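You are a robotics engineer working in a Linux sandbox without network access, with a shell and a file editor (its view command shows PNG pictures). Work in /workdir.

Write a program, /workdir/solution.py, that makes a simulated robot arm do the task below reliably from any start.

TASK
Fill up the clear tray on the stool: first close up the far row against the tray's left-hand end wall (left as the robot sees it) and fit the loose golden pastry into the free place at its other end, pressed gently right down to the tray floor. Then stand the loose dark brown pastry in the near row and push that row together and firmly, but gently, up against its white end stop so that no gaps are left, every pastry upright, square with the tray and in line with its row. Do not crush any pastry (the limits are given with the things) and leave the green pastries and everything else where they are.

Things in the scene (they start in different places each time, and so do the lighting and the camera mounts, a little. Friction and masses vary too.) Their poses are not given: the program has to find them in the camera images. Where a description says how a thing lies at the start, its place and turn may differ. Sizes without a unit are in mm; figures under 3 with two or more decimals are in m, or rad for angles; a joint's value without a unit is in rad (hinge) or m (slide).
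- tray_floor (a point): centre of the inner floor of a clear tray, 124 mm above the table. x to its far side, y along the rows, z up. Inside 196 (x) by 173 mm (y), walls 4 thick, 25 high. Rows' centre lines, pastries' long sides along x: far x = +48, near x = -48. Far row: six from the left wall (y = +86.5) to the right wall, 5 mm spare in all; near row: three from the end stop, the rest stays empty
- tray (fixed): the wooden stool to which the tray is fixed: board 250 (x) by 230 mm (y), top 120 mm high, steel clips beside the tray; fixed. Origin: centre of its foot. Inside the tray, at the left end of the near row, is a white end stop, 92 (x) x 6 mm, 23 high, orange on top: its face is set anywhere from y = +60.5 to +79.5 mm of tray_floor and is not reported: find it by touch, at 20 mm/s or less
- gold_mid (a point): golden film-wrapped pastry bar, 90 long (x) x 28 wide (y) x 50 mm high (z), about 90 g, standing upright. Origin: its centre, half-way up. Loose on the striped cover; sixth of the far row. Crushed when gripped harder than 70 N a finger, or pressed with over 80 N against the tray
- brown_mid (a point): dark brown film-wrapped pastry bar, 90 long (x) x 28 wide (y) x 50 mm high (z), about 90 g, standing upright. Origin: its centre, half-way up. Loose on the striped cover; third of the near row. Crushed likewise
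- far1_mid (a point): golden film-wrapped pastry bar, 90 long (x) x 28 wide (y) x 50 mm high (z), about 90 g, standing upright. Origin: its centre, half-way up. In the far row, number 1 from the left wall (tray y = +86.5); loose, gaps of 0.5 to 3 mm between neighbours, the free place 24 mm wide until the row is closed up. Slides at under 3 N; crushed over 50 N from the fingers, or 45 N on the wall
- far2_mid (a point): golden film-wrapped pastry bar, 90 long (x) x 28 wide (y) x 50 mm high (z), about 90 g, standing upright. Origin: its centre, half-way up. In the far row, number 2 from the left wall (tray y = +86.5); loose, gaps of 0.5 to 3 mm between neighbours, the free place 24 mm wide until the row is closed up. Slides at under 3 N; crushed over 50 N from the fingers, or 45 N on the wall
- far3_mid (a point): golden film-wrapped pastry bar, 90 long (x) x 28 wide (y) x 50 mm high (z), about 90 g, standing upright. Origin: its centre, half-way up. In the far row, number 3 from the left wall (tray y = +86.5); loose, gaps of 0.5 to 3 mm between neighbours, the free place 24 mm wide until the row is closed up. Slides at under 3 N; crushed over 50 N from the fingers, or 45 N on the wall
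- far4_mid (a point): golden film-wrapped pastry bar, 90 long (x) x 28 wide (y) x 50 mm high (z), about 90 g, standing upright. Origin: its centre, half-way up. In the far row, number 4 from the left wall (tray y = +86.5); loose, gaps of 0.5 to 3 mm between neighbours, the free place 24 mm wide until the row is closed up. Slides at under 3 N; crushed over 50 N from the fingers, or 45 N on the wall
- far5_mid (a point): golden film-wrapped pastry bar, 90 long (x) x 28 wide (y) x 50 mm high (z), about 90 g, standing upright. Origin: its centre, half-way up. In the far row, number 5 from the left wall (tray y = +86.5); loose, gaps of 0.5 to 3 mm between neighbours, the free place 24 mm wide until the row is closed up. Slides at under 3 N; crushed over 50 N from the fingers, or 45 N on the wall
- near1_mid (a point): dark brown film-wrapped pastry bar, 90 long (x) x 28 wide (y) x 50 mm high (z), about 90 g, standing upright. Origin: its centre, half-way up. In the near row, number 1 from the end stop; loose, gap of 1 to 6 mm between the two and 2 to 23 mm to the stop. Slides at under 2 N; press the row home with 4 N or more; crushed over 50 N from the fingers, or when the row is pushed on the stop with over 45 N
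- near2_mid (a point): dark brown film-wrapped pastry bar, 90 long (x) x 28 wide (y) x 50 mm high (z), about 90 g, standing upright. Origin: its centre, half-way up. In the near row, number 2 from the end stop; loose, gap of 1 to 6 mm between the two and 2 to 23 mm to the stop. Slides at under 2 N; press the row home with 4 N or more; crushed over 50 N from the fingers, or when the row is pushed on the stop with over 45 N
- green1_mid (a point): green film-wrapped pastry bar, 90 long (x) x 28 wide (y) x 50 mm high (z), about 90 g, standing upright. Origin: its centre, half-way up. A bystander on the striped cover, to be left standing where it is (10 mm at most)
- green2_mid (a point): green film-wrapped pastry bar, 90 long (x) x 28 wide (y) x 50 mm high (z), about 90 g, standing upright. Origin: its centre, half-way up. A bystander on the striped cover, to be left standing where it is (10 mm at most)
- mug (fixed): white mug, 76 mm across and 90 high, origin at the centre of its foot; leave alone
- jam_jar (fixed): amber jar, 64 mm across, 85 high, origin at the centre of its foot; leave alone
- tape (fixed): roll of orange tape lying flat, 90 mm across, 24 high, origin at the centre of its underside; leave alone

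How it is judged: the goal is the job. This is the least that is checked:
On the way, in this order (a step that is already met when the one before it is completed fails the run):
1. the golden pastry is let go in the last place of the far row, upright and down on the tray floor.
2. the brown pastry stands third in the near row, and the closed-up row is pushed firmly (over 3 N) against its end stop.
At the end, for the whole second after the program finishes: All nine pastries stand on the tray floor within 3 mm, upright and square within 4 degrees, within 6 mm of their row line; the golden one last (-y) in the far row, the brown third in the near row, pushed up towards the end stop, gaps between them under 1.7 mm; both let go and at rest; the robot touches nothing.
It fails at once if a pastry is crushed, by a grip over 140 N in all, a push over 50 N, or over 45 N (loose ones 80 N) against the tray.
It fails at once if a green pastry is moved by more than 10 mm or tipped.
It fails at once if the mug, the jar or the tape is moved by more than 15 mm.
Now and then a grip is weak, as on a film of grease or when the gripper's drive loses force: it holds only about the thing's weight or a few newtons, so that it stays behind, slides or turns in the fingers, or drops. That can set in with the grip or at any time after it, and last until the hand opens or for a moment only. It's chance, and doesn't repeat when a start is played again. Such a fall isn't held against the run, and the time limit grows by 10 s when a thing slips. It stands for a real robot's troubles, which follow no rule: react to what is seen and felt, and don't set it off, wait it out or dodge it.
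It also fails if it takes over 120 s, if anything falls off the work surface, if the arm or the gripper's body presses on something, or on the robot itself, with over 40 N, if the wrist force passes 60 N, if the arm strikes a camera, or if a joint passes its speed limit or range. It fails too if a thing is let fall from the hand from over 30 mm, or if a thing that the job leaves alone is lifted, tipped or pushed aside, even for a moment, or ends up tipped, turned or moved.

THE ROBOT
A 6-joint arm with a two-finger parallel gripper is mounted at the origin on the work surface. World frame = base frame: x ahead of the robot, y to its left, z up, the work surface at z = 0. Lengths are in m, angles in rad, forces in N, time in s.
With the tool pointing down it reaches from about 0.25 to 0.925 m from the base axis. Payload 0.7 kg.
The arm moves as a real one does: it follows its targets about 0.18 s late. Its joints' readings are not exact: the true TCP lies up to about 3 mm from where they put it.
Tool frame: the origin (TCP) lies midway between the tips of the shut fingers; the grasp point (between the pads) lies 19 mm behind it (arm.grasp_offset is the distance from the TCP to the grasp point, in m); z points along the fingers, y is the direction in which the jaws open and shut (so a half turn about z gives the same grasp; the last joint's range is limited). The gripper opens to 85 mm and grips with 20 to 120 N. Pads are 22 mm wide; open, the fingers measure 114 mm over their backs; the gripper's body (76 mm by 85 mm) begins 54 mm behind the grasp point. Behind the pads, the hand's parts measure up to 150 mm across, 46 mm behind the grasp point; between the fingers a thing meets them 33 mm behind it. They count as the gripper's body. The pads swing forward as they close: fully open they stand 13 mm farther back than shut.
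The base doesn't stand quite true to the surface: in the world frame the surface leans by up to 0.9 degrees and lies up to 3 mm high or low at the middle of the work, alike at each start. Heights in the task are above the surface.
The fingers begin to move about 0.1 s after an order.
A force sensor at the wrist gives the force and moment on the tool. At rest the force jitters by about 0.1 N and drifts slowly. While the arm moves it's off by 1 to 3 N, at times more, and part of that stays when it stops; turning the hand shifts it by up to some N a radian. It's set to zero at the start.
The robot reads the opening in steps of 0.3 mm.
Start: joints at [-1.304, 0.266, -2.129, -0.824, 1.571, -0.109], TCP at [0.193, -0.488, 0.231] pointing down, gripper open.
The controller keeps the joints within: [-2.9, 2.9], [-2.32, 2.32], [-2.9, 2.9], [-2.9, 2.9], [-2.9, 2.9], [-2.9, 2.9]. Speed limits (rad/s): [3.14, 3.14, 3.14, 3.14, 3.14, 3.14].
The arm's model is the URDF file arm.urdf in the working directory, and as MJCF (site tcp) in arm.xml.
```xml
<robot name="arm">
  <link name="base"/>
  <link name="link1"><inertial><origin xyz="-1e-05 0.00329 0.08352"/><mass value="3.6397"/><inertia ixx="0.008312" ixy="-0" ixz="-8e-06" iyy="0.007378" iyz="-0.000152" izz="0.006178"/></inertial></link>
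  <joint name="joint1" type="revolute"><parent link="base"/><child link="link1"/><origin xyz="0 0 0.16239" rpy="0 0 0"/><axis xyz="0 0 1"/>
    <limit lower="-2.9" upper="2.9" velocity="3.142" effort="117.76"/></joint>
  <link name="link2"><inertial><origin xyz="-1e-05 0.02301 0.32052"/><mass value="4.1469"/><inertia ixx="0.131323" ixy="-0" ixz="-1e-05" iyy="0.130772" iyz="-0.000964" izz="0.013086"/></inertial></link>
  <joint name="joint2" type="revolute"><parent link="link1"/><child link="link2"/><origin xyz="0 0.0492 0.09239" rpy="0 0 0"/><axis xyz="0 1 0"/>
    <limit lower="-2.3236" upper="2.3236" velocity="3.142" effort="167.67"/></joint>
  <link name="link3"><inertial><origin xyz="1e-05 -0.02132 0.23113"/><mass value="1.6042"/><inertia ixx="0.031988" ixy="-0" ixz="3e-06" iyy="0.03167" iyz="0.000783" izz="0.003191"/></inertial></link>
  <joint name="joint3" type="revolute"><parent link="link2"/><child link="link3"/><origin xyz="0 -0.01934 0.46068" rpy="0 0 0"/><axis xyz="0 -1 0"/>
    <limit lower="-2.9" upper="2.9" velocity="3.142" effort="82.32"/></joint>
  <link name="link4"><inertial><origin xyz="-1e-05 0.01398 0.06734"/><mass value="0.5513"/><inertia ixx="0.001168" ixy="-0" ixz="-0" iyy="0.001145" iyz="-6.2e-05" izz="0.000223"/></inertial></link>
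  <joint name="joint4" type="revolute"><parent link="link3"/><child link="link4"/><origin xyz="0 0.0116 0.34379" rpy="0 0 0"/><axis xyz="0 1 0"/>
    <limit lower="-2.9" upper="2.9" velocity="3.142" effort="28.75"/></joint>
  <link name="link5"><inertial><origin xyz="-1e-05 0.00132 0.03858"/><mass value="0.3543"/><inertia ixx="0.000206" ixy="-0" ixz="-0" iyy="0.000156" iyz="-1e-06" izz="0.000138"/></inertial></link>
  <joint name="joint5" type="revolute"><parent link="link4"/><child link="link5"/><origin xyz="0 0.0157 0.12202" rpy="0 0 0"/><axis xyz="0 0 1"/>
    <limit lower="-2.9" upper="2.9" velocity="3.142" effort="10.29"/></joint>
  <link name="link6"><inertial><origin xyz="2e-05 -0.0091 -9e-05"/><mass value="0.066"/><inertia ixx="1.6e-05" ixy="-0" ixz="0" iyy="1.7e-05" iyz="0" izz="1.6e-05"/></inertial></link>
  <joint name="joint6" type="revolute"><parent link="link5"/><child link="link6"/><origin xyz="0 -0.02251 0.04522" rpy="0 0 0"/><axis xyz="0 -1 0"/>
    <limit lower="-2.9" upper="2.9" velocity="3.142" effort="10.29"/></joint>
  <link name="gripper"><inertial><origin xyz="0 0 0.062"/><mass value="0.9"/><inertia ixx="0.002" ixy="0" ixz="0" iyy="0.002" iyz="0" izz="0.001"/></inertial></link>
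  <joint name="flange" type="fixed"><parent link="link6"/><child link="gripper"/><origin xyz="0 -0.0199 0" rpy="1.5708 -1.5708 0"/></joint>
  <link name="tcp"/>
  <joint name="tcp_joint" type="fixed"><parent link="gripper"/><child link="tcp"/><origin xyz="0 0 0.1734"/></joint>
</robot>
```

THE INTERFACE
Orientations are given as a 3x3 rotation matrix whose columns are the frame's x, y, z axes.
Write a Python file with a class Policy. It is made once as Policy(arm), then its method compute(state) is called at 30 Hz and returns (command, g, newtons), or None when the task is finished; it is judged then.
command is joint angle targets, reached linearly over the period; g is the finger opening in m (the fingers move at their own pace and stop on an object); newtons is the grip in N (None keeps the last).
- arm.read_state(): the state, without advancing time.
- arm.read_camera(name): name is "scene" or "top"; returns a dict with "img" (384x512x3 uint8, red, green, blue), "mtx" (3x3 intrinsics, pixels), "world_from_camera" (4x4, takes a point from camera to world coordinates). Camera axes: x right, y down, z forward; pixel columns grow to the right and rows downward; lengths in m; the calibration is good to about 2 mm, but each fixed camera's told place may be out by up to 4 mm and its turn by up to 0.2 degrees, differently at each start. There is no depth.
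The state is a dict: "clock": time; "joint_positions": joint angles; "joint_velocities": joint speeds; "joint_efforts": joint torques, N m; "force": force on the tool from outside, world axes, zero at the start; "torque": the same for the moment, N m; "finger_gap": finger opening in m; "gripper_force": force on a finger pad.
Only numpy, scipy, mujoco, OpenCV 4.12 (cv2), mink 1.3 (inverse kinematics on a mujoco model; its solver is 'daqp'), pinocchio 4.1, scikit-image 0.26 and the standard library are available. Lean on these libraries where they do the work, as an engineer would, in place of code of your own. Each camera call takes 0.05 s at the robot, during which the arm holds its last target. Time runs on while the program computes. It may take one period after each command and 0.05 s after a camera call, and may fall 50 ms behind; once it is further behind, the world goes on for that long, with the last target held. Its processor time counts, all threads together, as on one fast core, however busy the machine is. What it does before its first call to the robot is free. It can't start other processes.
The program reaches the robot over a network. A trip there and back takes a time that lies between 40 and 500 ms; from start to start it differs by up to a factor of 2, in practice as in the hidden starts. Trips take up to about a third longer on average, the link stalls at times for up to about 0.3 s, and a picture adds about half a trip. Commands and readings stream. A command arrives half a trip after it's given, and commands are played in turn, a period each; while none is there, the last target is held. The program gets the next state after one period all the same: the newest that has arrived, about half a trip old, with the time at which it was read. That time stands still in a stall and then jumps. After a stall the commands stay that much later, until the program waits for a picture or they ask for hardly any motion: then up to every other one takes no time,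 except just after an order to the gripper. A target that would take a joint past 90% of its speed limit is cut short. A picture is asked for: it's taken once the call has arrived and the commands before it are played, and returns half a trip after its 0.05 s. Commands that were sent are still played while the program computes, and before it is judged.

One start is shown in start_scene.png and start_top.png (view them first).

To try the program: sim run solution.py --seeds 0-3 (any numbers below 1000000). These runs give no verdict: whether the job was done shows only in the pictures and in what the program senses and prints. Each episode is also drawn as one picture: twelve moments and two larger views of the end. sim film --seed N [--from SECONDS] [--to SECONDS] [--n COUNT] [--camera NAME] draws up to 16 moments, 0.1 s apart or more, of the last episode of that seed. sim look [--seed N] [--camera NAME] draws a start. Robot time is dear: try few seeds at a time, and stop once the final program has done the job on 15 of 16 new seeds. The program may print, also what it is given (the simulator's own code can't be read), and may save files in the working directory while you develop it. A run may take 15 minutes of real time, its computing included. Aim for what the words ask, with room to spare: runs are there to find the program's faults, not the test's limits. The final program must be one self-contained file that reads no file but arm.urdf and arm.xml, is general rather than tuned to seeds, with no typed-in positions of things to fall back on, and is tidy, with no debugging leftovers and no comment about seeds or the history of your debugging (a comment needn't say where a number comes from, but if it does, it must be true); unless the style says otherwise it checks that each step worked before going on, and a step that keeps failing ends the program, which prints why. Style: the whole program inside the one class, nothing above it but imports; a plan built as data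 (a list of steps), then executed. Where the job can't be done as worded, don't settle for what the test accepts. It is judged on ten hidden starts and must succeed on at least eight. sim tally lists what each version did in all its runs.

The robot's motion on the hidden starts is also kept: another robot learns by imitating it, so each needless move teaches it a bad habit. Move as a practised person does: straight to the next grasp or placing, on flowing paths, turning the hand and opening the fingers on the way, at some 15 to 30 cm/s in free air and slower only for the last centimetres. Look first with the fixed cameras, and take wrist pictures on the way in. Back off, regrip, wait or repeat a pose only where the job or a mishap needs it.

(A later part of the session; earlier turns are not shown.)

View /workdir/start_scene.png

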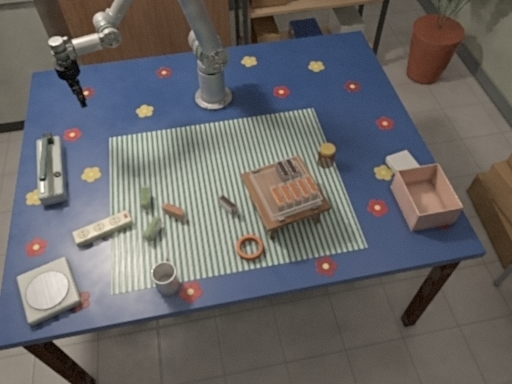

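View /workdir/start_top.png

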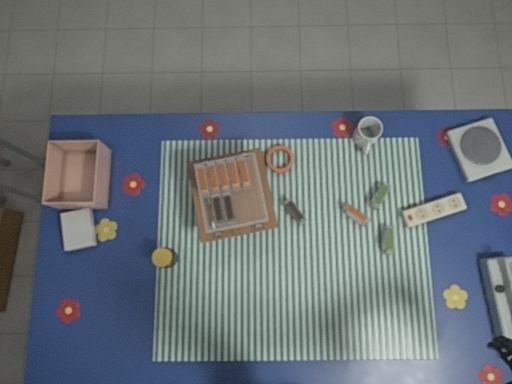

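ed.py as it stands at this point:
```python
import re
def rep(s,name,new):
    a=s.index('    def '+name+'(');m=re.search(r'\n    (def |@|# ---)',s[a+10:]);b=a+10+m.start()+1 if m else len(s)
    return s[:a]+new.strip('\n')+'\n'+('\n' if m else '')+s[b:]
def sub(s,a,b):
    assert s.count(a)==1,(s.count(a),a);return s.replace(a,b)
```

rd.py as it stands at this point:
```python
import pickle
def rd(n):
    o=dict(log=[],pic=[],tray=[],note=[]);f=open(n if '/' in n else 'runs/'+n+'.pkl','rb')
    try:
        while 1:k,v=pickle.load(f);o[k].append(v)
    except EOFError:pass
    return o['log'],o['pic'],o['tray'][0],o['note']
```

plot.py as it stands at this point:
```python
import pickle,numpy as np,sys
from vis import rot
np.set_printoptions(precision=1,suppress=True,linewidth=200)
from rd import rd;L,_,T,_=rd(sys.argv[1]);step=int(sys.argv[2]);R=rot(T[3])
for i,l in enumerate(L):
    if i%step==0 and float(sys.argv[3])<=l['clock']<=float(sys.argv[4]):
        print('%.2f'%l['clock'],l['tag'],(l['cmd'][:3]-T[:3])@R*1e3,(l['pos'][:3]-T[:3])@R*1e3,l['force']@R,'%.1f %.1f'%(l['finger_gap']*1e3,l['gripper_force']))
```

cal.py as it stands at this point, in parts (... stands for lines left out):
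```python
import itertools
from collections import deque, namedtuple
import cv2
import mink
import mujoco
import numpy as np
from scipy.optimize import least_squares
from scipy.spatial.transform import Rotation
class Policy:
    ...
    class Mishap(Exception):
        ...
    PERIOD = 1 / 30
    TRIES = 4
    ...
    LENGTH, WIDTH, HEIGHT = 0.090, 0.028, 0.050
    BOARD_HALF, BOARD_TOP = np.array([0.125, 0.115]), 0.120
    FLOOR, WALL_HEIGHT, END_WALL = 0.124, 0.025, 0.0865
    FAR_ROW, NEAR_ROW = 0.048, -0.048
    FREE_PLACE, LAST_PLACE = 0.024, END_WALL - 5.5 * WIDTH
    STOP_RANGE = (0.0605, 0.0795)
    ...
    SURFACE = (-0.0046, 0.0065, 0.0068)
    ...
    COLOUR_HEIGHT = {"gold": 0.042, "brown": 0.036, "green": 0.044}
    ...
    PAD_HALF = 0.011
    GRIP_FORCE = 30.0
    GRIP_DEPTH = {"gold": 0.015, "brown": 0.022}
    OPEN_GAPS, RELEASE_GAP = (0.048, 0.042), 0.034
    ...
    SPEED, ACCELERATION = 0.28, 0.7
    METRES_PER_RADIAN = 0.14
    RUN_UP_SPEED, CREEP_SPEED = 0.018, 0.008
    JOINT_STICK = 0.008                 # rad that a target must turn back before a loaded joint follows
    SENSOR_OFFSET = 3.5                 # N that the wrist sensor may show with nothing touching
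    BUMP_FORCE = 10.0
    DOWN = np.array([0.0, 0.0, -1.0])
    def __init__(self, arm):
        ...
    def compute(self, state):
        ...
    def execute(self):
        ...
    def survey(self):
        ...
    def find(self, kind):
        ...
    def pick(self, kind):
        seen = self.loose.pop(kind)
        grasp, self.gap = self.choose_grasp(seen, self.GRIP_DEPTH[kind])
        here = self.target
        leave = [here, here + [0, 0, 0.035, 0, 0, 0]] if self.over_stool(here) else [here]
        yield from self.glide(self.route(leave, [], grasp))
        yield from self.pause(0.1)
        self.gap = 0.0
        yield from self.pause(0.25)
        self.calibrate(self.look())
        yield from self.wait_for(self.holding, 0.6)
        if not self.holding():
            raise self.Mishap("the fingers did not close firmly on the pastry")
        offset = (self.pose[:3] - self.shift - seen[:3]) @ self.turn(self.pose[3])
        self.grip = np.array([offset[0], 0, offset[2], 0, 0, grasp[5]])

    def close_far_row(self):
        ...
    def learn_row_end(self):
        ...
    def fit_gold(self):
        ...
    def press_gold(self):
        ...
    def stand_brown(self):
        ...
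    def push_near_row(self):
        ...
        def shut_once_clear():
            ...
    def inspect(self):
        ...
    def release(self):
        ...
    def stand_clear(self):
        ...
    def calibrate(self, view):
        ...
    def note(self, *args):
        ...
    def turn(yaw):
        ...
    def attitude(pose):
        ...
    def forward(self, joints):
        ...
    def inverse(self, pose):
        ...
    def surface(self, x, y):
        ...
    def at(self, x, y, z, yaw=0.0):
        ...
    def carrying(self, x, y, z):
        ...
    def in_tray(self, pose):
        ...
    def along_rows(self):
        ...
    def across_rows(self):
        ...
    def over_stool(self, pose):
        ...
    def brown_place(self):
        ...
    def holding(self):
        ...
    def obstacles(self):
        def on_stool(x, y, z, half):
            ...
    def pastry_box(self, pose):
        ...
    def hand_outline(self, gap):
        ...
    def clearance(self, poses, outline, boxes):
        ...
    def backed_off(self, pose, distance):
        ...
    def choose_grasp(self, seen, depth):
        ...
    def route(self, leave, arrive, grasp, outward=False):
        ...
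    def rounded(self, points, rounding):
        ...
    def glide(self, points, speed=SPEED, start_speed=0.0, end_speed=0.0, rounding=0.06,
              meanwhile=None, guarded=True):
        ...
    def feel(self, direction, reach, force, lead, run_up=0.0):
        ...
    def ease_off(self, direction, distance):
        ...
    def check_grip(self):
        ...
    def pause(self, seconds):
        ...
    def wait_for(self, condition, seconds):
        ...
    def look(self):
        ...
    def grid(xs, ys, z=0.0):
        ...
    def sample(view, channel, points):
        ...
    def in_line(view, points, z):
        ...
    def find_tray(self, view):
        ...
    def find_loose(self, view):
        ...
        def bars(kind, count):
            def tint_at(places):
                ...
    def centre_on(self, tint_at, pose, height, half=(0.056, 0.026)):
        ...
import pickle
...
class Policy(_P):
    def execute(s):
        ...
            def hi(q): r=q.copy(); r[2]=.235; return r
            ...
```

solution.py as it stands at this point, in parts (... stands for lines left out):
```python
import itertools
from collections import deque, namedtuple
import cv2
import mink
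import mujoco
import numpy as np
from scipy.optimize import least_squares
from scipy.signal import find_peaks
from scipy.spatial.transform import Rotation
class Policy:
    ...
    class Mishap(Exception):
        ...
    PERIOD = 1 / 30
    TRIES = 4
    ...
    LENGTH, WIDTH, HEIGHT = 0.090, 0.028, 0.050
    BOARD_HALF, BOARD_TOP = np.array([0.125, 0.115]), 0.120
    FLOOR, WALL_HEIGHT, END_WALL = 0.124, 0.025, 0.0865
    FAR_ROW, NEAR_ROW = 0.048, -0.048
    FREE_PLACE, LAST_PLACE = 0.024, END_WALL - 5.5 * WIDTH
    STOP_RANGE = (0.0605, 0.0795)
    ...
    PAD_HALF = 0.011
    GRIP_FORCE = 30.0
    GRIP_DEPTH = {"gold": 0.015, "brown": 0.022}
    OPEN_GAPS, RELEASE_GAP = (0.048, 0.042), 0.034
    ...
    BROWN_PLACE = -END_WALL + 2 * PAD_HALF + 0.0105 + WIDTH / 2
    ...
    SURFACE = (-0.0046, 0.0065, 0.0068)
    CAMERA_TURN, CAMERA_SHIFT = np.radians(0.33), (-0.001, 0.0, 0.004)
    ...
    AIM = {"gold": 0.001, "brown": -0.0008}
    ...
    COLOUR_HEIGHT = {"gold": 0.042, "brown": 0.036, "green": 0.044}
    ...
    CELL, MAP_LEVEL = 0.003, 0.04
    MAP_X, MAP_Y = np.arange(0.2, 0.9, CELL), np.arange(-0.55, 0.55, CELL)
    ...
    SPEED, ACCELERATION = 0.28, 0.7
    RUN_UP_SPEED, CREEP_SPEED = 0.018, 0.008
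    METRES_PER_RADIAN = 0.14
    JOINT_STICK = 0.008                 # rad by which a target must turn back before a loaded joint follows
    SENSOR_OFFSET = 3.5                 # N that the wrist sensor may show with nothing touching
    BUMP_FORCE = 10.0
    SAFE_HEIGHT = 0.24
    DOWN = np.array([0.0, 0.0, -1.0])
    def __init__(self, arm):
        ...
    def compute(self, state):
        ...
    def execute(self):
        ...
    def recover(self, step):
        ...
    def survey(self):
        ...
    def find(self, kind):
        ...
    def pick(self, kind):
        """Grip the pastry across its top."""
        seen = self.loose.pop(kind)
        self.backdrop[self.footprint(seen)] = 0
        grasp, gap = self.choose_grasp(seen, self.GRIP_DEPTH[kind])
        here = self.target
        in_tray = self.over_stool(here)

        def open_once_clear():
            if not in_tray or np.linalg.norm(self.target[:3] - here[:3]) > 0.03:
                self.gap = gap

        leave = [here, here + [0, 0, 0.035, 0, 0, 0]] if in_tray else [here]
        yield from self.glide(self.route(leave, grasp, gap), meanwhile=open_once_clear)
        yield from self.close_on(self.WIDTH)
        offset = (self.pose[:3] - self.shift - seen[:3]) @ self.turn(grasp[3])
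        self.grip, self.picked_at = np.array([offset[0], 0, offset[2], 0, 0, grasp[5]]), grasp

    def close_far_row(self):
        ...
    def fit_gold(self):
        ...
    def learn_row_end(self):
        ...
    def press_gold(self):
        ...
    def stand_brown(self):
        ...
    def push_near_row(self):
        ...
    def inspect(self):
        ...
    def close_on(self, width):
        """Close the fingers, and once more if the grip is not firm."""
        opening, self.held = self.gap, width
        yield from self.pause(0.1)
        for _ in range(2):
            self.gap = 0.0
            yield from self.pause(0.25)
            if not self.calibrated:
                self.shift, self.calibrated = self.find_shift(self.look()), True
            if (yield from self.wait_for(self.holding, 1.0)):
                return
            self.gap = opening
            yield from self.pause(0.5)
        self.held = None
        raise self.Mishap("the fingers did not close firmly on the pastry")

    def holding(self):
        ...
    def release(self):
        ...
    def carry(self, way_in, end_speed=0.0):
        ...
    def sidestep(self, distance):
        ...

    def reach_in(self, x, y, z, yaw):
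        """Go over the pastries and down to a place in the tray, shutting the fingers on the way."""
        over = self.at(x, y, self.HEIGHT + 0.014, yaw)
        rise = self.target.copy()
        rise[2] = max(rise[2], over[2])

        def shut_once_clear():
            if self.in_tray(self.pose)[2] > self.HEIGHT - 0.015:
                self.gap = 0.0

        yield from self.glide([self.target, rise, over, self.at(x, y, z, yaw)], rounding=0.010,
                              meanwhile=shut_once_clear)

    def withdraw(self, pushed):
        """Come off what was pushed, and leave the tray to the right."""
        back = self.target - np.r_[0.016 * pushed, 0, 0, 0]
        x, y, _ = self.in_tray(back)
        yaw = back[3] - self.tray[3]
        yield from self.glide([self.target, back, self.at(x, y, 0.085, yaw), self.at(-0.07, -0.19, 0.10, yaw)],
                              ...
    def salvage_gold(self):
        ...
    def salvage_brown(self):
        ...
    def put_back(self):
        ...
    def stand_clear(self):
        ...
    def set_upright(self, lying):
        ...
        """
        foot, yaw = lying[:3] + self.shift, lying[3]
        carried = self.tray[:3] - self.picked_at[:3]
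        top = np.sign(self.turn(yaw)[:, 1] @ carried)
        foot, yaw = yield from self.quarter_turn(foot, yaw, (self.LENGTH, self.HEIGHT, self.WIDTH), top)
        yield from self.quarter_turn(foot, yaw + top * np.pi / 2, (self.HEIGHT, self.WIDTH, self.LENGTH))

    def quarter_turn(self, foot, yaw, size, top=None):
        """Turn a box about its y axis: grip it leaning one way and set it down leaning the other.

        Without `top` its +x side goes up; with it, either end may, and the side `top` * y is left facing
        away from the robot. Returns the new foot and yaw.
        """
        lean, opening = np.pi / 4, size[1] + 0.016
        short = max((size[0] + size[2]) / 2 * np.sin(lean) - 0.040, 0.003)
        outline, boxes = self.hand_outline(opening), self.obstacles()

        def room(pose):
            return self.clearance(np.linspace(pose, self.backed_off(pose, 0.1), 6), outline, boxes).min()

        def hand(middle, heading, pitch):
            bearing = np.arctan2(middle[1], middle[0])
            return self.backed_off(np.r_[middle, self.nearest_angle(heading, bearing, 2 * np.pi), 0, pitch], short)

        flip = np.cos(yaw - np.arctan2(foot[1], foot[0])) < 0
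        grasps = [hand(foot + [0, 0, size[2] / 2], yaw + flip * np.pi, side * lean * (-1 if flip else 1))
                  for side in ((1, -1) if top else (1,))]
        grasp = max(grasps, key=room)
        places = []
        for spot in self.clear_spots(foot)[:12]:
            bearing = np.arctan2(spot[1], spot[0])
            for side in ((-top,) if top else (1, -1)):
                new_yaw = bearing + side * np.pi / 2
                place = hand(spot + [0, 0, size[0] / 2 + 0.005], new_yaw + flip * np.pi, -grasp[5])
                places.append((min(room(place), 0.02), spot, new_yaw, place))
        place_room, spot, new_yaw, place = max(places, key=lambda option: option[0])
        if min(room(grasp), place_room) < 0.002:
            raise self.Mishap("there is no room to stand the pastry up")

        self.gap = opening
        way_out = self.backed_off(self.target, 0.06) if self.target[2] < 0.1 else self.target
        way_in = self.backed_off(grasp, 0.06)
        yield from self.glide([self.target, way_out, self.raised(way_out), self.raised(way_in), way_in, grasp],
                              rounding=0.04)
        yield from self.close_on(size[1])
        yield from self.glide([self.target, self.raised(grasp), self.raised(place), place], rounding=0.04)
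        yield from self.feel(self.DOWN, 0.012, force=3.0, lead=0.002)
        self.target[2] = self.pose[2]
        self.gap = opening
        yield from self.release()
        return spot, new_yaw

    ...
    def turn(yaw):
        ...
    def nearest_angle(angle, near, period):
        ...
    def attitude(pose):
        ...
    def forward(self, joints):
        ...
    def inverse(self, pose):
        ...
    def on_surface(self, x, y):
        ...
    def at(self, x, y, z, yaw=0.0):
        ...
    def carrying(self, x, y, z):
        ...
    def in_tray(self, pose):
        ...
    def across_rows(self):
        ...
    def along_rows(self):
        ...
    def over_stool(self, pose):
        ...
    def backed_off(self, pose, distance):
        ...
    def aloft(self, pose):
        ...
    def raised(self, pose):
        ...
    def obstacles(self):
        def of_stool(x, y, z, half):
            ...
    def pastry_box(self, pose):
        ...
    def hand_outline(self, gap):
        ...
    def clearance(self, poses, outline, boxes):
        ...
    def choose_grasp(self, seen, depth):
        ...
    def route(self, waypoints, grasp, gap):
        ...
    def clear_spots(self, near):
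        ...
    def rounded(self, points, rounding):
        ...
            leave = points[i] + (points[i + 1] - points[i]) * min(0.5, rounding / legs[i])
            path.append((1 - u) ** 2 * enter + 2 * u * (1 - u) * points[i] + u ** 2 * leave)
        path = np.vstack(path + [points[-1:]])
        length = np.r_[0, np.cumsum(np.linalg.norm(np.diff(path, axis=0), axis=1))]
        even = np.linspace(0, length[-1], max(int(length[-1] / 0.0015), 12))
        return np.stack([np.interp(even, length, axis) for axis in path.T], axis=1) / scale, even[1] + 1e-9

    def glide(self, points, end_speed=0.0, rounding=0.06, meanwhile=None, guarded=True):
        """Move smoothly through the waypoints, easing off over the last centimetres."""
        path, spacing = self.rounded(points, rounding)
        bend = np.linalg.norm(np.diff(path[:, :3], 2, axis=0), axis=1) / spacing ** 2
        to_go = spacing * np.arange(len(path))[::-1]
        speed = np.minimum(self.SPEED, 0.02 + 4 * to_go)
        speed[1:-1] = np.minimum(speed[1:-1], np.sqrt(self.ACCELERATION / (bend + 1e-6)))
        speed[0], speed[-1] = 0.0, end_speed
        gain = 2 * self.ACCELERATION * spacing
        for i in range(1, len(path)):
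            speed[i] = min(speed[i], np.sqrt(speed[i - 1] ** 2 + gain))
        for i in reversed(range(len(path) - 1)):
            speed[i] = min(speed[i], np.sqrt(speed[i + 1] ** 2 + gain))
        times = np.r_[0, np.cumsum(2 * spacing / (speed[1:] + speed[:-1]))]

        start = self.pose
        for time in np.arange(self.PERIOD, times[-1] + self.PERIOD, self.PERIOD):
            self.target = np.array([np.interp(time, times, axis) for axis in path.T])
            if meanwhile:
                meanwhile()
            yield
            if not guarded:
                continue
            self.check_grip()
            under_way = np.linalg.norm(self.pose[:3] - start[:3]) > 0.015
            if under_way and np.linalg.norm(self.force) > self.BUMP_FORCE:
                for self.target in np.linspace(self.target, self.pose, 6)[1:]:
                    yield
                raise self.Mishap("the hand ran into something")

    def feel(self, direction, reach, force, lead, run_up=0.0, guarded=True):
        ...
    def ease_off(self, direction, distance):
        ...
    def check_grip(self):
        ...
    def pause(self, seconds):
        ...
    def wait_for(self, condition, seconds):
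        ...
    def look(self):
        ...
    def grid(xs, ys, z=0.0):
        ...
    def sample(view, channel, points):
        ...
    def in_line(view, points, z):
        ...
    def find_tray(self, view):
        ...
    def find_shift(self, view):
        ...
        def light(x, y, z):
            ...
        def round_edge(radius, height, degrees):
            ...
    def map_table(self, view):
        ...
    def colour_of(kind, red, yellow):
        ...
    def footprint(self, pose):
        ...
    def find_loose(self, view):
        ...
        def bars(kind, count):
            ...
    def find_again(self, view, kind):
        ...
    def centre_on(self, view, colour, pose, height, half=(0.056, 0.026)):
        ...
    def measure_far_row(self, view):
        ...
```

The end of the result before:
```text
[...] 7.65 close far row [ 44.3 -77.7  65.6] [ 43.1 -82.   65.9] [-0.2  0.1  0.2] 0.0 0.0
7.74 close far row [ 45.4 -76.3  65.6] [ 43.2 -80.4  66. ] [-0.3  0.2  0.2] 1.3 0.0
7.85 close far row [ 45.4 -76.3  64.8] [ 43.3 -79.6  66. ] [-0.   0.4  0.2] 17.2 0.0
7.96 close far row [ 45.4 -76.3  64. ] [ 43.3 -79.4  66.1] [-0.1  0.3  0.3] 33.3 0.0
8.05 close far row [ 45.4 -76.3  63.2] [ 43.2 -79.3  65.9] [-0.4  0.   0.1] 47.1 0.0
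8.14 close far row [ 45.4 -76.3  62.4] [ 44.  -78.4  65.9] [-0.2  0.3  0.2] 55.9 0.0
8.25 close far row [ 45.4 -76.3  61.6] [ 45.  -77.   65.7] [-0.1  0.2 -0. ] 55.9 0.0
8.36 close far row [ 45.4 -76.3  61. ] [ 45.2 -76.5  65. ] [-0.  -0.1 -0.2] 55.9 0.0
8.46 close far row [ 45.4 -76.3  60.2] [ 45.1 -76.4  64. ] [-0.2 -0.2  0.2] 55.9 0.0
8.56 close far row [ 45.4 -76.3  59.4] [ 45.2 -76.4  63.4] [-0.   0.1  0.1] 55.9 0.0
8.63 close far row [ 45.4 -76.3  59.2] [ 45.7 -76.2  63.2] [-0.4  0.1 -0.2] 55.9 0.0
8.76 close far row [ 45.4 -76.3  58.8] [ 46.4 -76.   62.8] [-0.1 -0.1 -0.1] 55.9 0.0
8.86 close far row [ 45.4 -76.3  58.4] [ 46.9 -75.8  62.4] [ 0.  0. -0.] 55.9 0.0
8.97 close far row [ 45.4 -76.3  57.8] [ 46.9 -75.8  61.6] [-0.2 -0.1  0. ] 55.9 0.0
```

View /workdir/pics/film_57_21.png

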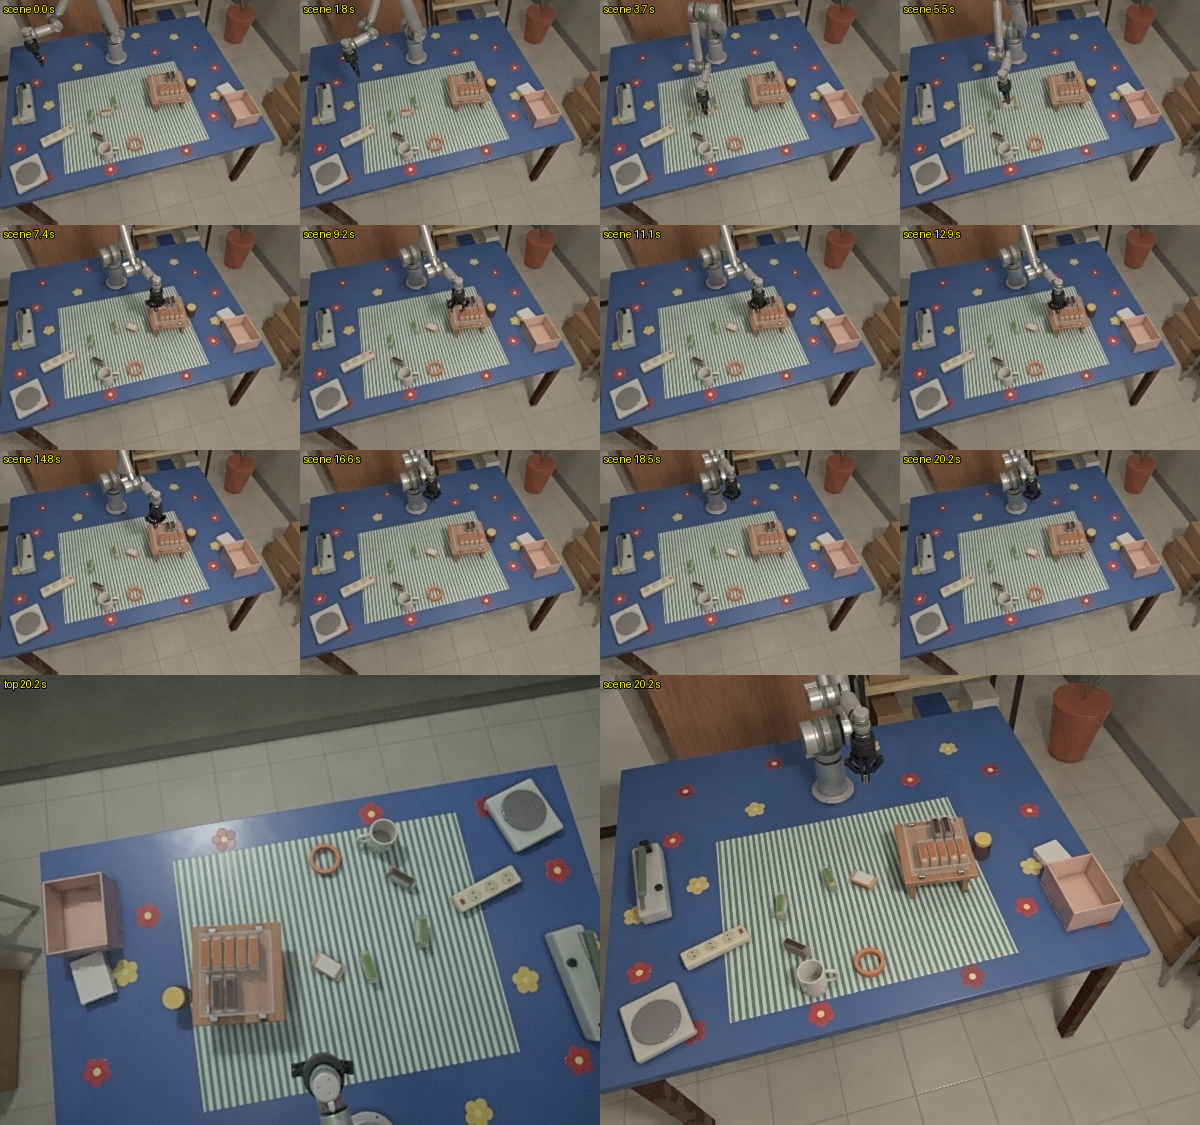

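```bash
cd /workdir && cp runs/486_257.pkl lying/ && python - <<'E'
from ed import *
s=open('solution.py').read()
i=s.index("    def quarter_turn");j=s.index("        self.gap = opening\n        way_out")
s=s[:i]+'''    def quarter_turn(self, foot, yaw, size, top=None):
        """Turn a box about its y axis: grip it leaning one way and set it down leaning the other.

        Without `top` its +x side goes up; with it, either end may, and the side `top` * y is left facing
        away from the robot. Returns the new foot and yaw.
        """
        opening = size[1] + 0.016
        outline, boxes = self.hand_outline(opening), self.obstacles()

        def room(pose):
            return min(self.clearance(np.linspace(pose, self.backed_off(pose, 0.1), 6), outline, boxes).min(), 0.006)

        def hand(middle, heading, pitch, lean):
            heading = self.nearest_angle(heading, np.arctan2(middle[1], middle[0]), 2 * np.pi)
            reach_out = (size[0] * np.sin(lean) + size[2] * np.cos(lean)) / 2
            return self.backed_off(np.r_[middle, heading, 0, pitch], max(reach_out - 0.040, 0.003))

        flip = np.cos(yaw - np.arctan2(foot[1], foot[0])) < 0
        grasps = [hand(foot + [0, 0, size[2] / 2], yaw + flip * np.pi, side * lean * (-1 if flip else 1), lean)
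                  for lean in np.radians((45, 35, 25)) for side in ((1, -1) if top else (1,))]
        grasp = max(grasps, key=room)
        pitch = grasp[5] - np.sign(grasp[5]) * np.pi / 2
        places = []
        for spot in self.clear_spots(foot)[:24]:
            for side in ((-top,) if top else (1, -1)):
                new_yaw = np.arctan2(spot[1], spot[0]) + side * np.pi / 2
                place = hand(spot + [0, 0, size[0] / 2 + 0.005], new_yaw + flip * np.pi, pitch, abs(grasp[5]))
                places.append((spot, new_yaw, place))
        spot, new_yaw, place = max(places, key=lambda option: room(option[2]))
        if min(room(grasp), room(place)) < 0.002:
            raise self.Mishap("there is no room to stand the pastry up")

'''+s[j:]
open('solution.py','w').write(s)
E
cat > t10.py <<'E'
import numpy as np,solution,glob
from rd import rd
np.set_printoptions(precision=2,suppress=True,linewidth=150)
class Arm:
    def read_camera(s,n): return s.c
a=Arm();p=solution.Policy(a)
def raw(d):
    d=dict(d);c=d['world_from_camera']=d['world_from_camera'].copy();c[:3,:3]=p.turn(-p.CAMERA_TURN)@c[:3,:3];c[:3,3]-=p.CAMERA_SHIFT;return d
class P2(solution.Policy):
    def glide(s,pts,**k):
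        print('  glide to',pts[-1][:3],np.degrees(pts[-1][3:]).round())
        path,_=s.rounded(pts,k.get('rounding',.06));Q=[]
        for x in path[::4]: Q.append(s.inverse(x).copy())
        Q=np.array(Q);print('   q',Q.min(0),Q.max(0),'maxrate',np.abs(np.diff(Q,axis=0)).max(0)/.006*.28,'err',np.abs(s.forward(Q[-1])-path[::4][-1]).max().round(4),'clear',s.clearance(path[::4],s.hand_outline(s.gap),s.obstacles()).min().round(3));s.target=pts[-1].copy();s.pose=s.target.copy();yield
    def close_on(s,w): s.held=w;yield
    def feel(s,*a,**k): yield
for f in glob.glob('lying/*'):
    L,P,T,N=rd(f);a.c=raw(P[0]);p=P2(a);list(p.survey());p.target=L[-1]['cmd'].copy();p.aimed.update(L[-1]['joint_positions'])
    p.picked_at=p.loose['gold']
    for k in (['gold'] if '486' in f else ['gold','brown']): p.backdrop[p.footprint(p.loose.pop(k))]=0
    a.c=raw(P[-1]);q,up=p.find_again(p.look(),'gold');print(f,q,up,T)
    try: list(p.set_upright(q)); list(p.stand_clear())
    except p.Mishap as e: print(e)
E
python t10.py
```

```text
lying/558_265.pkl [ 0.46 -0.21 -0.   -0.08] False [ 0.56  0.27  0.12 -0.14]
  glide to [ 0.46 -0.21  0.01] [-4.  0. 45.]
   q [-0.66 -0.28 -2.63 -0.78  1.32 -0.56] [-0.42  0.83 -1.43  0.29  1.57 -0.25] maxrate [0.58 0.98 1.48 1.36 0.4  0.56] err 0.0 clear 0.012
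  glide to [ 0.41 -0.31  0.05] [-127.    0.  -45.]
   q [-0.65  0.22 -2.3  -1.28  0.8  -0.26] [-0.44  0.83 -1.56  0.23  1.62  1.83] maxrate [0.5  0.76 1.03 1.85 1.37 2.23] err 0.0 clear 0.01
  glide to [ 0.42 -0.31  0.05] [-37.   0.  45.]
   q [-0.77  0.27 -2.23 -1.28  0.8  -0.06] [-0.39  0.81 -1.34  0.37  1.68  1.93] maxrate [0.68 0.93 1.58 2.3  1.56 2.43] err 0.0 clear 0.045
  glide to [ 0.41 -0.32  0.03] [ 53.   0. -45.]
   q [-1.05  0.23 -2.24 -1.02  1.41 -2.12] [-0.69  0.79 -1.49  0.29  2.28 -0.06] maxrate [0.64 0.85 1.41 2.3  1.53 2.45] err 0.0 clear 0.03
  glide to [ 0.21 -0.17  0.24] [53.  0.  0.]
   q [-1.35 -0.34 -2.66 -1.02  1.57 -2.43] [-0.88  0.77 -1.76 -0.06  2.28 -1.8 ] maxrate [0.96 0.78 1.07 1.08 0.63 0.96] err 0.0 clear 0.03
lying/486_257.pkl [ 0.47  0.02 -0.    0.84] False [ 0.49  0.26  0.12 -0.11]
  glide to [0.47 0.02 0.01] [ 48.   0. -35.]
   q [-0.42 -0.35 -2.76 -2.46  1.56 -1.2 ] [ 0.11  1.19 -2.58 -0.74  2.15  0.23] maxrate [0.68 1.4  0.58 1.62 0.98 1.58] err 0.0 clear 0.009
  glide to [0.47 0.02 0.05] [-88.   0.  55.]
   q [-0.44  0.15 -2.65 -2.46  1.57 -1.1 ] [-0.08  1.19 -1.96 -0.14  2.39  0.84] maxrate [0.69 1.26 0.89 2.   1.55 2.11] err 0.0 clear 0.009
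  glide to [0.48 0.02 0.05] [ 2.  0. 45.]
   q [-0.52  0.32 -2.26 -0.81  1.51 -0.06] [-0.04  0.73 -1.46  0.39  2.39  0.84] maxrate [0.6  0.65 1.27 1.66 1.02 1.11] err 0.0 clear 0.012
  glide to [0.47 0.01 0.04] [ 92.   0. -45.]
   q [-0.4   0.15 -2.35 -1.07  1.41 -2.16] [-0.01  0.73 -1.64  0.23  2.26 -0.06] maxrate [0.71 0.84 1.32 2.24 1.52 2.49] err 0.0 clear 0.013
  glide to [0.27 0.01 0.24] [92.  0.  0.]
   q [-0.7  -0.34 -2.66 -1.08  1.57 -2.47] [-0.19  0.74 -1.86 -0.08  2.26 -1.8 ] maxrate [1.08 0.84 1.06 1.21 0.69 1.08] err 0.0 clear 0.011
lying/533_320.pkl [ 0.58 -0.09 -0.    1.75] False [ 0.53  0.32  0.13 -0.05]
  glide to [ 0.58 -0.09  0.01] [-79.   0. -45.]
   q [-0.46 -0.28 -2.63 -1.76  0.79  0.42] [ 0.09  1.05 -2.11 -0.78  1.57  1.44] maxrate [0.7  0.79 0.79 1.41 0.79 1.13] err 0.0 clear 0.013
  glide to [0.53 0.02 0.05] [-88.   0.  45.]
   q [-0.35  0.3  -2.16 -1.76  0.8   1.05] [ 0.01  1.05 -2.02 -0.48  2.28  1.35] maxrate [0.47 0.94 0.33 1.57 1.75 0.72] err 0.0 clear 0.012
  glide to [0.54 0.02 0.05] [ 2.  0. 45.]
   q [-0.42  0.37 -2.16 -0.96  1.51 -0.06] [-0.04  0.81 -1.24  0.45  2.28  1.05] maxrate [0.5  0.61 1.36 2.04 1.01 1.58] err 0.0 clear 0.048
  glide to [0.53 0.01 0.04] [ 92.   0. -45.]
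   q [-0.36  0.26 -2.2  -0.99  1.41 -2.1 ] [-0.01  0.81 -1.43  0.32  2.28 -0.06] maxrate [0.62 0.86 1.45 2.32 1.53 2.43] err 0.0 clear 0.033
  glide to [0.27 0.01 0.24] [92.  0.  0.]
   q [-0.64 -0.34 -2.66 -0.99  1.58 -2.41] [-0.2   0.77 -1.73 -0.06  2.28 -1.81] maxrate [0.9  0.77 1.07 1.05 0.61 0.9 ] err 0.0 clear 0.033
```

```bash
cd /workdir && cat > inj.sh <<'E'
(cat solution.py devtail.py inj.py; echo "DROPS=$2") > dev.py; sim run dev.py --seeds $1
E
sh inj.sh 21 "[('close far row',lambda x,y,z:y>-100)]"; sh inj.sh 22 "[('stand brown',lambda x,y,z:y>-260 and z>30)]"
```

```text
seed 21: ran (39.43 s, 0.23 s of it while the program computed)
  peaks (forces smoothed over 0.04 s; joint_speed as a share of its limit): {'wrist_N': 13.05, 'joint_speed': 0.6}
  printed:
      log 486_257
      inject 6.4 [  45. -100.   75.]
    7.3 s, close far row: the pastry slipped out of the fingers.
    13.7 s, press gold: the golden pastry is not in its place.
    The gold pastry lies on its side.
    32.4 s, find gold: the fingers did not close firmly on the pastry.
    36.0 s, find gold: the pastry is not seen on the cover.
    36.8 s, find gold: the pastry is not seen on the cover.
    37.6 s, find gold: the pastry is not seen on the cover.
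    Giving up: 'find gold' failed 4 times.
seed 21 drawn, picture: /workdir/pics/film_58_21.png
1 run
seed 22: ran (44.64 s, 0.22 s of it while the program computed)
  peaks (forces smoothed over 0.04 s; joint_speed as a share of its limit): {'wrist_N': 11.97, 'joint_speed': 0.68}
  printed:
      log 603_212
      inject 17.5 [ -55. -256.   43.]
    18.2 s, stand brown: the pastry slipped out of the fingers.
    The brown pastry lies on its side.
    38.1 s, find brown: the fingers did not close firmly on the pastry.
    41.6 s, find brown: the pastry is not seen on the cover.
    42.3 s, find brown: the pastry is not seen on the cover.
    42.9 s, find brown: the pastry is not seen on the cover.
    Giving up: 'find brown' failed 4 times.
seed 22 drawn, picture: /workdir/pics/film_59_22.png
1 run
```

```bash
cd /workdir && sim film --seed 21 --from 17 --to 33 --n 16 --camera scene; python plot.py 486_257 8 16 34 | cut -c1-130
```

```text
picture: /workdir/pics/part_2_21.png
16.70 find gold [-195.5 -201.4  115.7] [-210.  -196.5  115.7] [-0.   0.1  0.1] 0.0 0.0
16.98 find gold [-146.2 -217.9  115.7] [-210.1 -196.7  115.5] [-0.2  0.3 -0.1] 7.0 0.0
17.24 find gold [ -89.4 -236.8  115.7] [-192.1 -202.1  117.6] [-0.3  0.1  0.9] 45.8 0.0
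17.50 find gold [ -35.8 -254.8  115.7] [-153.  -214.5  118. ] [0.6 0.8 0.1] 66.0 0.0
17.77 find gold [  -9.  -263.7   94.3] [ -97.6 -233.2  116.3] [ 0.1 -0.3  0.5] 66.0 0.0
18.05 find gold [  -6.8 -264.5   28.5] [ -44.6 -251.9  114.5] [ 0.4 -0.   1.3] 66.0 0.0
18.33 find gold [  -5.6 -262.8  -46. ] [ -13.3 -263.2   94.2] [-0.7 -0.3  0.2] 66.0 0.0
18.60 find gold [   5.6 -246.6  -91.2] [  -4.8 -265.7   33.3] [-0.7  0.8  0.4] 66.0 0.0
18.86 find gold [  11.4 -238.2 -105.8] [  -5.4 -264.8  -38.9] [-0.6 -0.3 -1. ] 66.0 0.0
19.12 find gold [  12.8 -236.2 -109.3] [   2.9 -251.8  -86. ] [-0.3  0.1 -0.1] 66.0 0.0
19.38 find gold [  12.8 -236.2 -109.3] [  10.4 -240.9 -103.2] [-0.1  0.   0.6] 66.0 0.0
19.65 find gold [  12.8 -236.2 -109.3] [  12.5 -236.6 -108.6] [-0.2  0.4  0.1] 64.5 0.0
19.93 find gold [  12.8 -236.2 -103.1] [  13.  -236.3 -108.7] [-1.1 -1.1  4.1] 49.1 33.7
20.20 find gold [  12.8 -236.2  -53.3] [  13.  -236.3 -108.7] [-1.5 -1.2  6.1] 49.1 33.9
20.45 find gold [  12.8 -236.2   21.3] [  13.5 -236.5 -103.2] [-0.1  0.1 -1.5] 49.1 33.1
20.73 find gold [  12.8 -236.2   93.2] [  14.5 -236.7  -50.5] [-0.2 -0.3 -1.5] 49.1 33.1
20.98 find gold [  12.6 -236.6  115.7] [  14.4 -236.7   18.2] [ 0.8 -0.  -0.7] 49.1 33.1
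21.23 find gold [  12.2 -237.5  115.7] [  13.  -236.9   82.5] [0.5 0.5 0.4] 49.1 33.1
21.52 find gold [  11.8 -238.3  115.7] [  11.6 -237.4  110. ] [-0.9 -0.1 -0.4] 49.1 33.1
21.79 find gold [  11.4 -239.1  115.7] [  11.5 -236.6  110.4] [-0.5  0.9 -0.8] 49.1 33.1
22.05 find gold [  11.1 -240.   115.7] [  11.6 -235.   114.7] [ 0.1  0.9 -0.6] 49.1 33.1
22.31 find gold [  10.8 -240.6  106.6] [  10.1 -234.7  115.3] [ 0.   0.9 -1.1] 49.1 33.1
22.60 find gold [  10.7 -240.7   44.9] [  12.3 -236.5  117.3] [ 0.7  0.3 -0.4] 49.1 33.2
22.83 find gold [  10.7 -240.7  -26.1] [  11.9 -237.7  109.3] [-0.2 -0.3 -0.1] 49.1 33.2
23.10 find gold [  10.7 -240.7  -60.8] [  13.  -238.6   57.6] [-0.1  0.1  0.5] 49.1 33.2
23.39 find gold [  10.7 -240.7  -72.6] [  12.8 -238.3  -18.8] [-0.1  0.5 -1.2] 49.1 33.2
23.65 find gold [  10.7 -240.7  -74. ] [  12.2 -238.   -56.1] [-0.2  0.7 -1. ] 49.1 33.2
23.91 find gold [  10.7 -240.7  -74. ] [  11.3 -239.8  -70.5] [ 0.3  0.3 -0.8] 49.1 33.2
24.19 find gold [  10.7 -240.7  -75.6] [  11.  -240.7  -73.6] [-0.   0.5 -0.8] 49.1 33.2
24.43 find gold [  10.7 -240.7  -76. ] [  10.9 -240.7  -74. ] [-0.1  0.5 -0.7] 49.1 33.2
24.72 find gold [  10.7 -240.7  -77.5] [  10.7 -240.7  -75.6] [-0.1  0.2 -0.7] 49.1 33.2
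24.98 find gold [  10.7 -240.7  -78. ] [  10.8 -240.7  -76. ] [ 0.   0.3 -0.4] 49.1 33.2
25.22 find gold [  10.7 -240.7  -77.1] [  11.  -240.6  -77.1] [-0.8 -0.5  4.3] 49.1 33.5
25.53 find gold [  10.7 -240.7  -77.1] [  11.7 -240.5  -77.4] [-2.6 -1.4 12.3] 49.1 34.1
25.76 find gold [  13.9 -260.8  -62.9] [  11.4 -240.7  -77.8] [ 0.2 -0.   0.5] 65.5 0.0
26.03 find gold [  18.2 -288.2  -18.1] [   9.3 -241.   -78.4] [0.3 0.7 0. ] 55.4 0.0
26.33 find gold [  18.4 -289.2   54.9] [  11.1 -265.9  -59.6] [-0.5  0.1 -1.1] 49.1 32.9
26.55 find gold [  21.  -285.4  109.7] [  14.9 -284.9  -22. ] [ 0.9  0.2 -0.6] 49.1 32.9
26.83 find gold [  31.  -271.   115.7] [  15.8 -288.3   47.1] [-0.7  1.  -0.5] 49.1 32.9
27.11 find gold [  44.  -252.2  115.7] [  19.  -288.7  102.9] [-0.   0.2 -1.2] 49.1 30.1
27.32 find gold [  55.  -236.2  113. ] [  26.2 -278.8  115.2] [-0.2 -0.2 -0.7] 49.1 30.1
27.62 find gold [  58.9 -230.6   68.6] [  39.6 -259.4  115.5] [-0.7  0.3 -1. ] 49.1 30.1
27.91 find gold [  58.2 -230.7   -5.9] [  51.  -241.2  112.5] [-1.   0.9 -0.3] 49.1 30.1
28.18 find gold [  36.1 -234.2  -54.7] [  59.8 -234.4   72.1] [-1.   1.2 -1.1] 49.1 30.1
28.43 find gold [  21.3 -236.5  -69.7] [  59.1 -234.8    4.5] [ 0.2  0.4 -1.8] 49.1 30.1
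28.71 find gold [  17.  -237.2  -74. ] [  39.9 -236.5  -47.2] [-0.9  0.1 -1.2] 49.1 30.0
28.98 find gold [  17.  -237.2  -74. ] [  23.8 -237.9  -66.1] [-0.8  0.6 -1.1] 49.1 30.0
29.26 find gold [  17.  -237.2  -74. ] [  17.8 -238.4  -73.2] [-0.7  0.1 -0.7] 49.1 30.0
29.52 find gold [  17.  -237.2  -74. ] [  17.2 -237.5  -73.9] [-0.5  0.  -0.8] 49.1 30.0
29.79 find gold [  17.  -237.2  -74. ] [  17.  -237.2  -74. ] [-0.6 -0.1 -0.7] 49.1 30.0
30.03 find gold [  17.  -237.2  -74. ] [  17.  -237.2  -74. ] [-0.4  0.2 -0.8] 49.1 30.0
30.33 find gold [  17.  -237.2  -74. ] [  17.  -237.2  -74. ] [-0.4  0.1 -1. ] 49.1 30.0
30.57 find gold [  17.  -237.2  -74. ] [  17.  -237.2  -74. ] [-0.4  0.1 -0.6] 49.1 30.0
30.85 find gold [  17.  -237.2  -74. ] [  17.  -237.2  -74. ] [-0.3  0.1 -0.7] 49.1 30.0
31.07 find gold [  17.  -237.2  -74. ] [  17.  -237.2  -74. ] [-0.3 -0.1 -0.8] 49.1 30.0
31.34 find gold [  17.  -237.2  -74. ] [  17.  -237.2  -74. ] [-0.4  0.3 -0.7] 49.1 30.0
31.64 find gold [  17.  -237.2  -74. ] [  17.  -237.2  -74. ] [-0.5 -0.  -0.7] 49.1 30.0
31.88 find gold [  17.  -237.2  -74. ] [  17.  -237.2  -74. ] [-0.3  0.  -0.8] 49.1 30.0
32.18 find gold [  17.  -237.2  -74. ] [  17.  -237.2  -74. ] [-0.3  0.1 -0.7] 49.1 30.0
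32.43 find gold [  19.5 -236.8  -71.5] [  17.  -237.2  -74. ] [-0.5  0.2 -1. ] 49.1 30.0
32.69 find gold [  49.9 -232.   -40.7] [  17.  -237.2  -74. ] [-0.5 -0.1 -0.9] 49.1 30.0
32.99 find gold [ 101.7 -223.8   11.8] [  19.9 -236.7  -70. ] [-1.3 -0.3 -0.6] 49.1 30.0
33.24 find gold [ 153.9 -215.6   64.6] [  51.9 -231.9  -41. ] [-0.7  0.8 -1.6] 49.1 30.0
33.47 find gold [ 187.7 -210.3  103. ] [  96.7 -225.1    5.9] [-0.9  0.  -0.4] 49.1 30.1
33.79 find gold [ 169.  -213.2  115.6] [ 159.6 -215.1   69.7] [-0.6  0.  -0.7] 49.1 30.1
```

```bash
cd /workdir && python - <<'E'
s=open('solution.py').read()
def sub(a,b):
    global s
    assert s.count(a)==1,a; s=s.replace(a,b)
sub("""        in_tray = self.over_stool(here)

        def open_once_clear():
            if not in_tray or np.linalg.norm(self.target[:3] - here[:3]) > 0.03:
                self.gap = gap

        leave = [here, here + [0, 0, 0.035, 0, 0, 0]] if in_tray else [here]
        yield from self.glide(self.route(leave, grasp, gap), meanwhile=open_once_clear)
""","""        leave = [here, here + [0, 0, 0.035, 0, 0, 0]] if self.over_stool(here) else [here]
        yield from self.glide(self.route(leave, grasp, gap), gap=gap)
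""")
sub("""
        def shut_once_clear():
            if self.in_tray(self.pose)[2] > self.HEIGHT - 0.015:
                self.gap = 0.0

        yield from self.glide([self.target, rise, over, self.at(x, y, z, yaw)], rounding=0.010,
                              meanwhile=shut_once_clear)
""","""        yield from self.glide([self.target, rise, over, self.at(x, y, z, yaw)], rounding=0.010, gap=0.0)
""")
sub("""        self.gap = opening
        way_out =""","""        way_out =""")
sub("""way_in, grasp],
                              rounding=0.04)""","""way_in, grasp],
                              rounding=0.04, gap=opening)""")
sub("""rounding=0.06, meanwhile=None, guarded=True):
        \"\"\"Move smoothly through the waypoints, easing off over the last centimetres.\"\"\"""",
"""rounding=0.06, gap=None, guarded=True):
        \"\"\"Move smoothly through the waypoints, easing off over the last centimetres.

        The fingers go to `gap` once they are well clear of where they set out.
        \"\"\"""")
sub("""        start = self.pose
        for time""","""        start, clear_time = self.pose, np.interp(0.08, to_go[::-1], times)
        for time""")
sub("""            if meanwhile:
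                meanwhile()
""","""            if gap is not None and time >= clear_time:
                self.gap = gap
""")
open('solution.py','w').write(s)
E
sh inj.sh 21 "[('close far row',lambda x,y,z:y>-100)]"; sh inj.sh 22 "[('stand brown',lambda x,y,z:y>-260 and z>30)]"
```

```text
seed 21: ran (49.7 s, 0.18 s of it while the program computed)
  peaks (forces smoothed over 0.04 s; joint_speed as a share of its limit): {'wrist_N': 22.43, 'joint_speed': 0.63}
  printed:
      log 486_257
      inject 6.4 [  45. -100.   75.]
    7.2 s, close far row: the pastry slipped out of the fingers.
    13.6 s, press gold: the golden pastry is not in its place.
      gap, x [ 0.8 -1.4]  | pick gold 4.3s shift [-3.  -3.5] | pick gold 19.2s shift [-3.  -3.5] | fit gold 26.1s shift [-3.  -3.9] | press gold 27.9s | stand brown 39.2s
    The tray is filled.
seed 21 drawn, picture: /workdir/pics/film_60_21.png
1 run
seed 22: stopped at 41.16 s: the arm or the gripper's body pressed on something with over 40 N (41.16 s, 0.31 s of it while the program computed)
  peaks (forces smoothed over 0.04 s; joint_speed as a share of its limit): {'wrist_N': 48.31, 'joint_speed': 0.86}
  printed:
      log 603_212
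      inject 17.5 [ -55. -256.   43.]
    18.2 s, stand brown: the pastry slipped out of the fingers.
    The brown pastry lies on its side.
    38.1 s, find brown: the fingers did not close firmly on the pastry.
seed 22 drawn, picture: /workdir/pics/film_61_22.png
1 run
```

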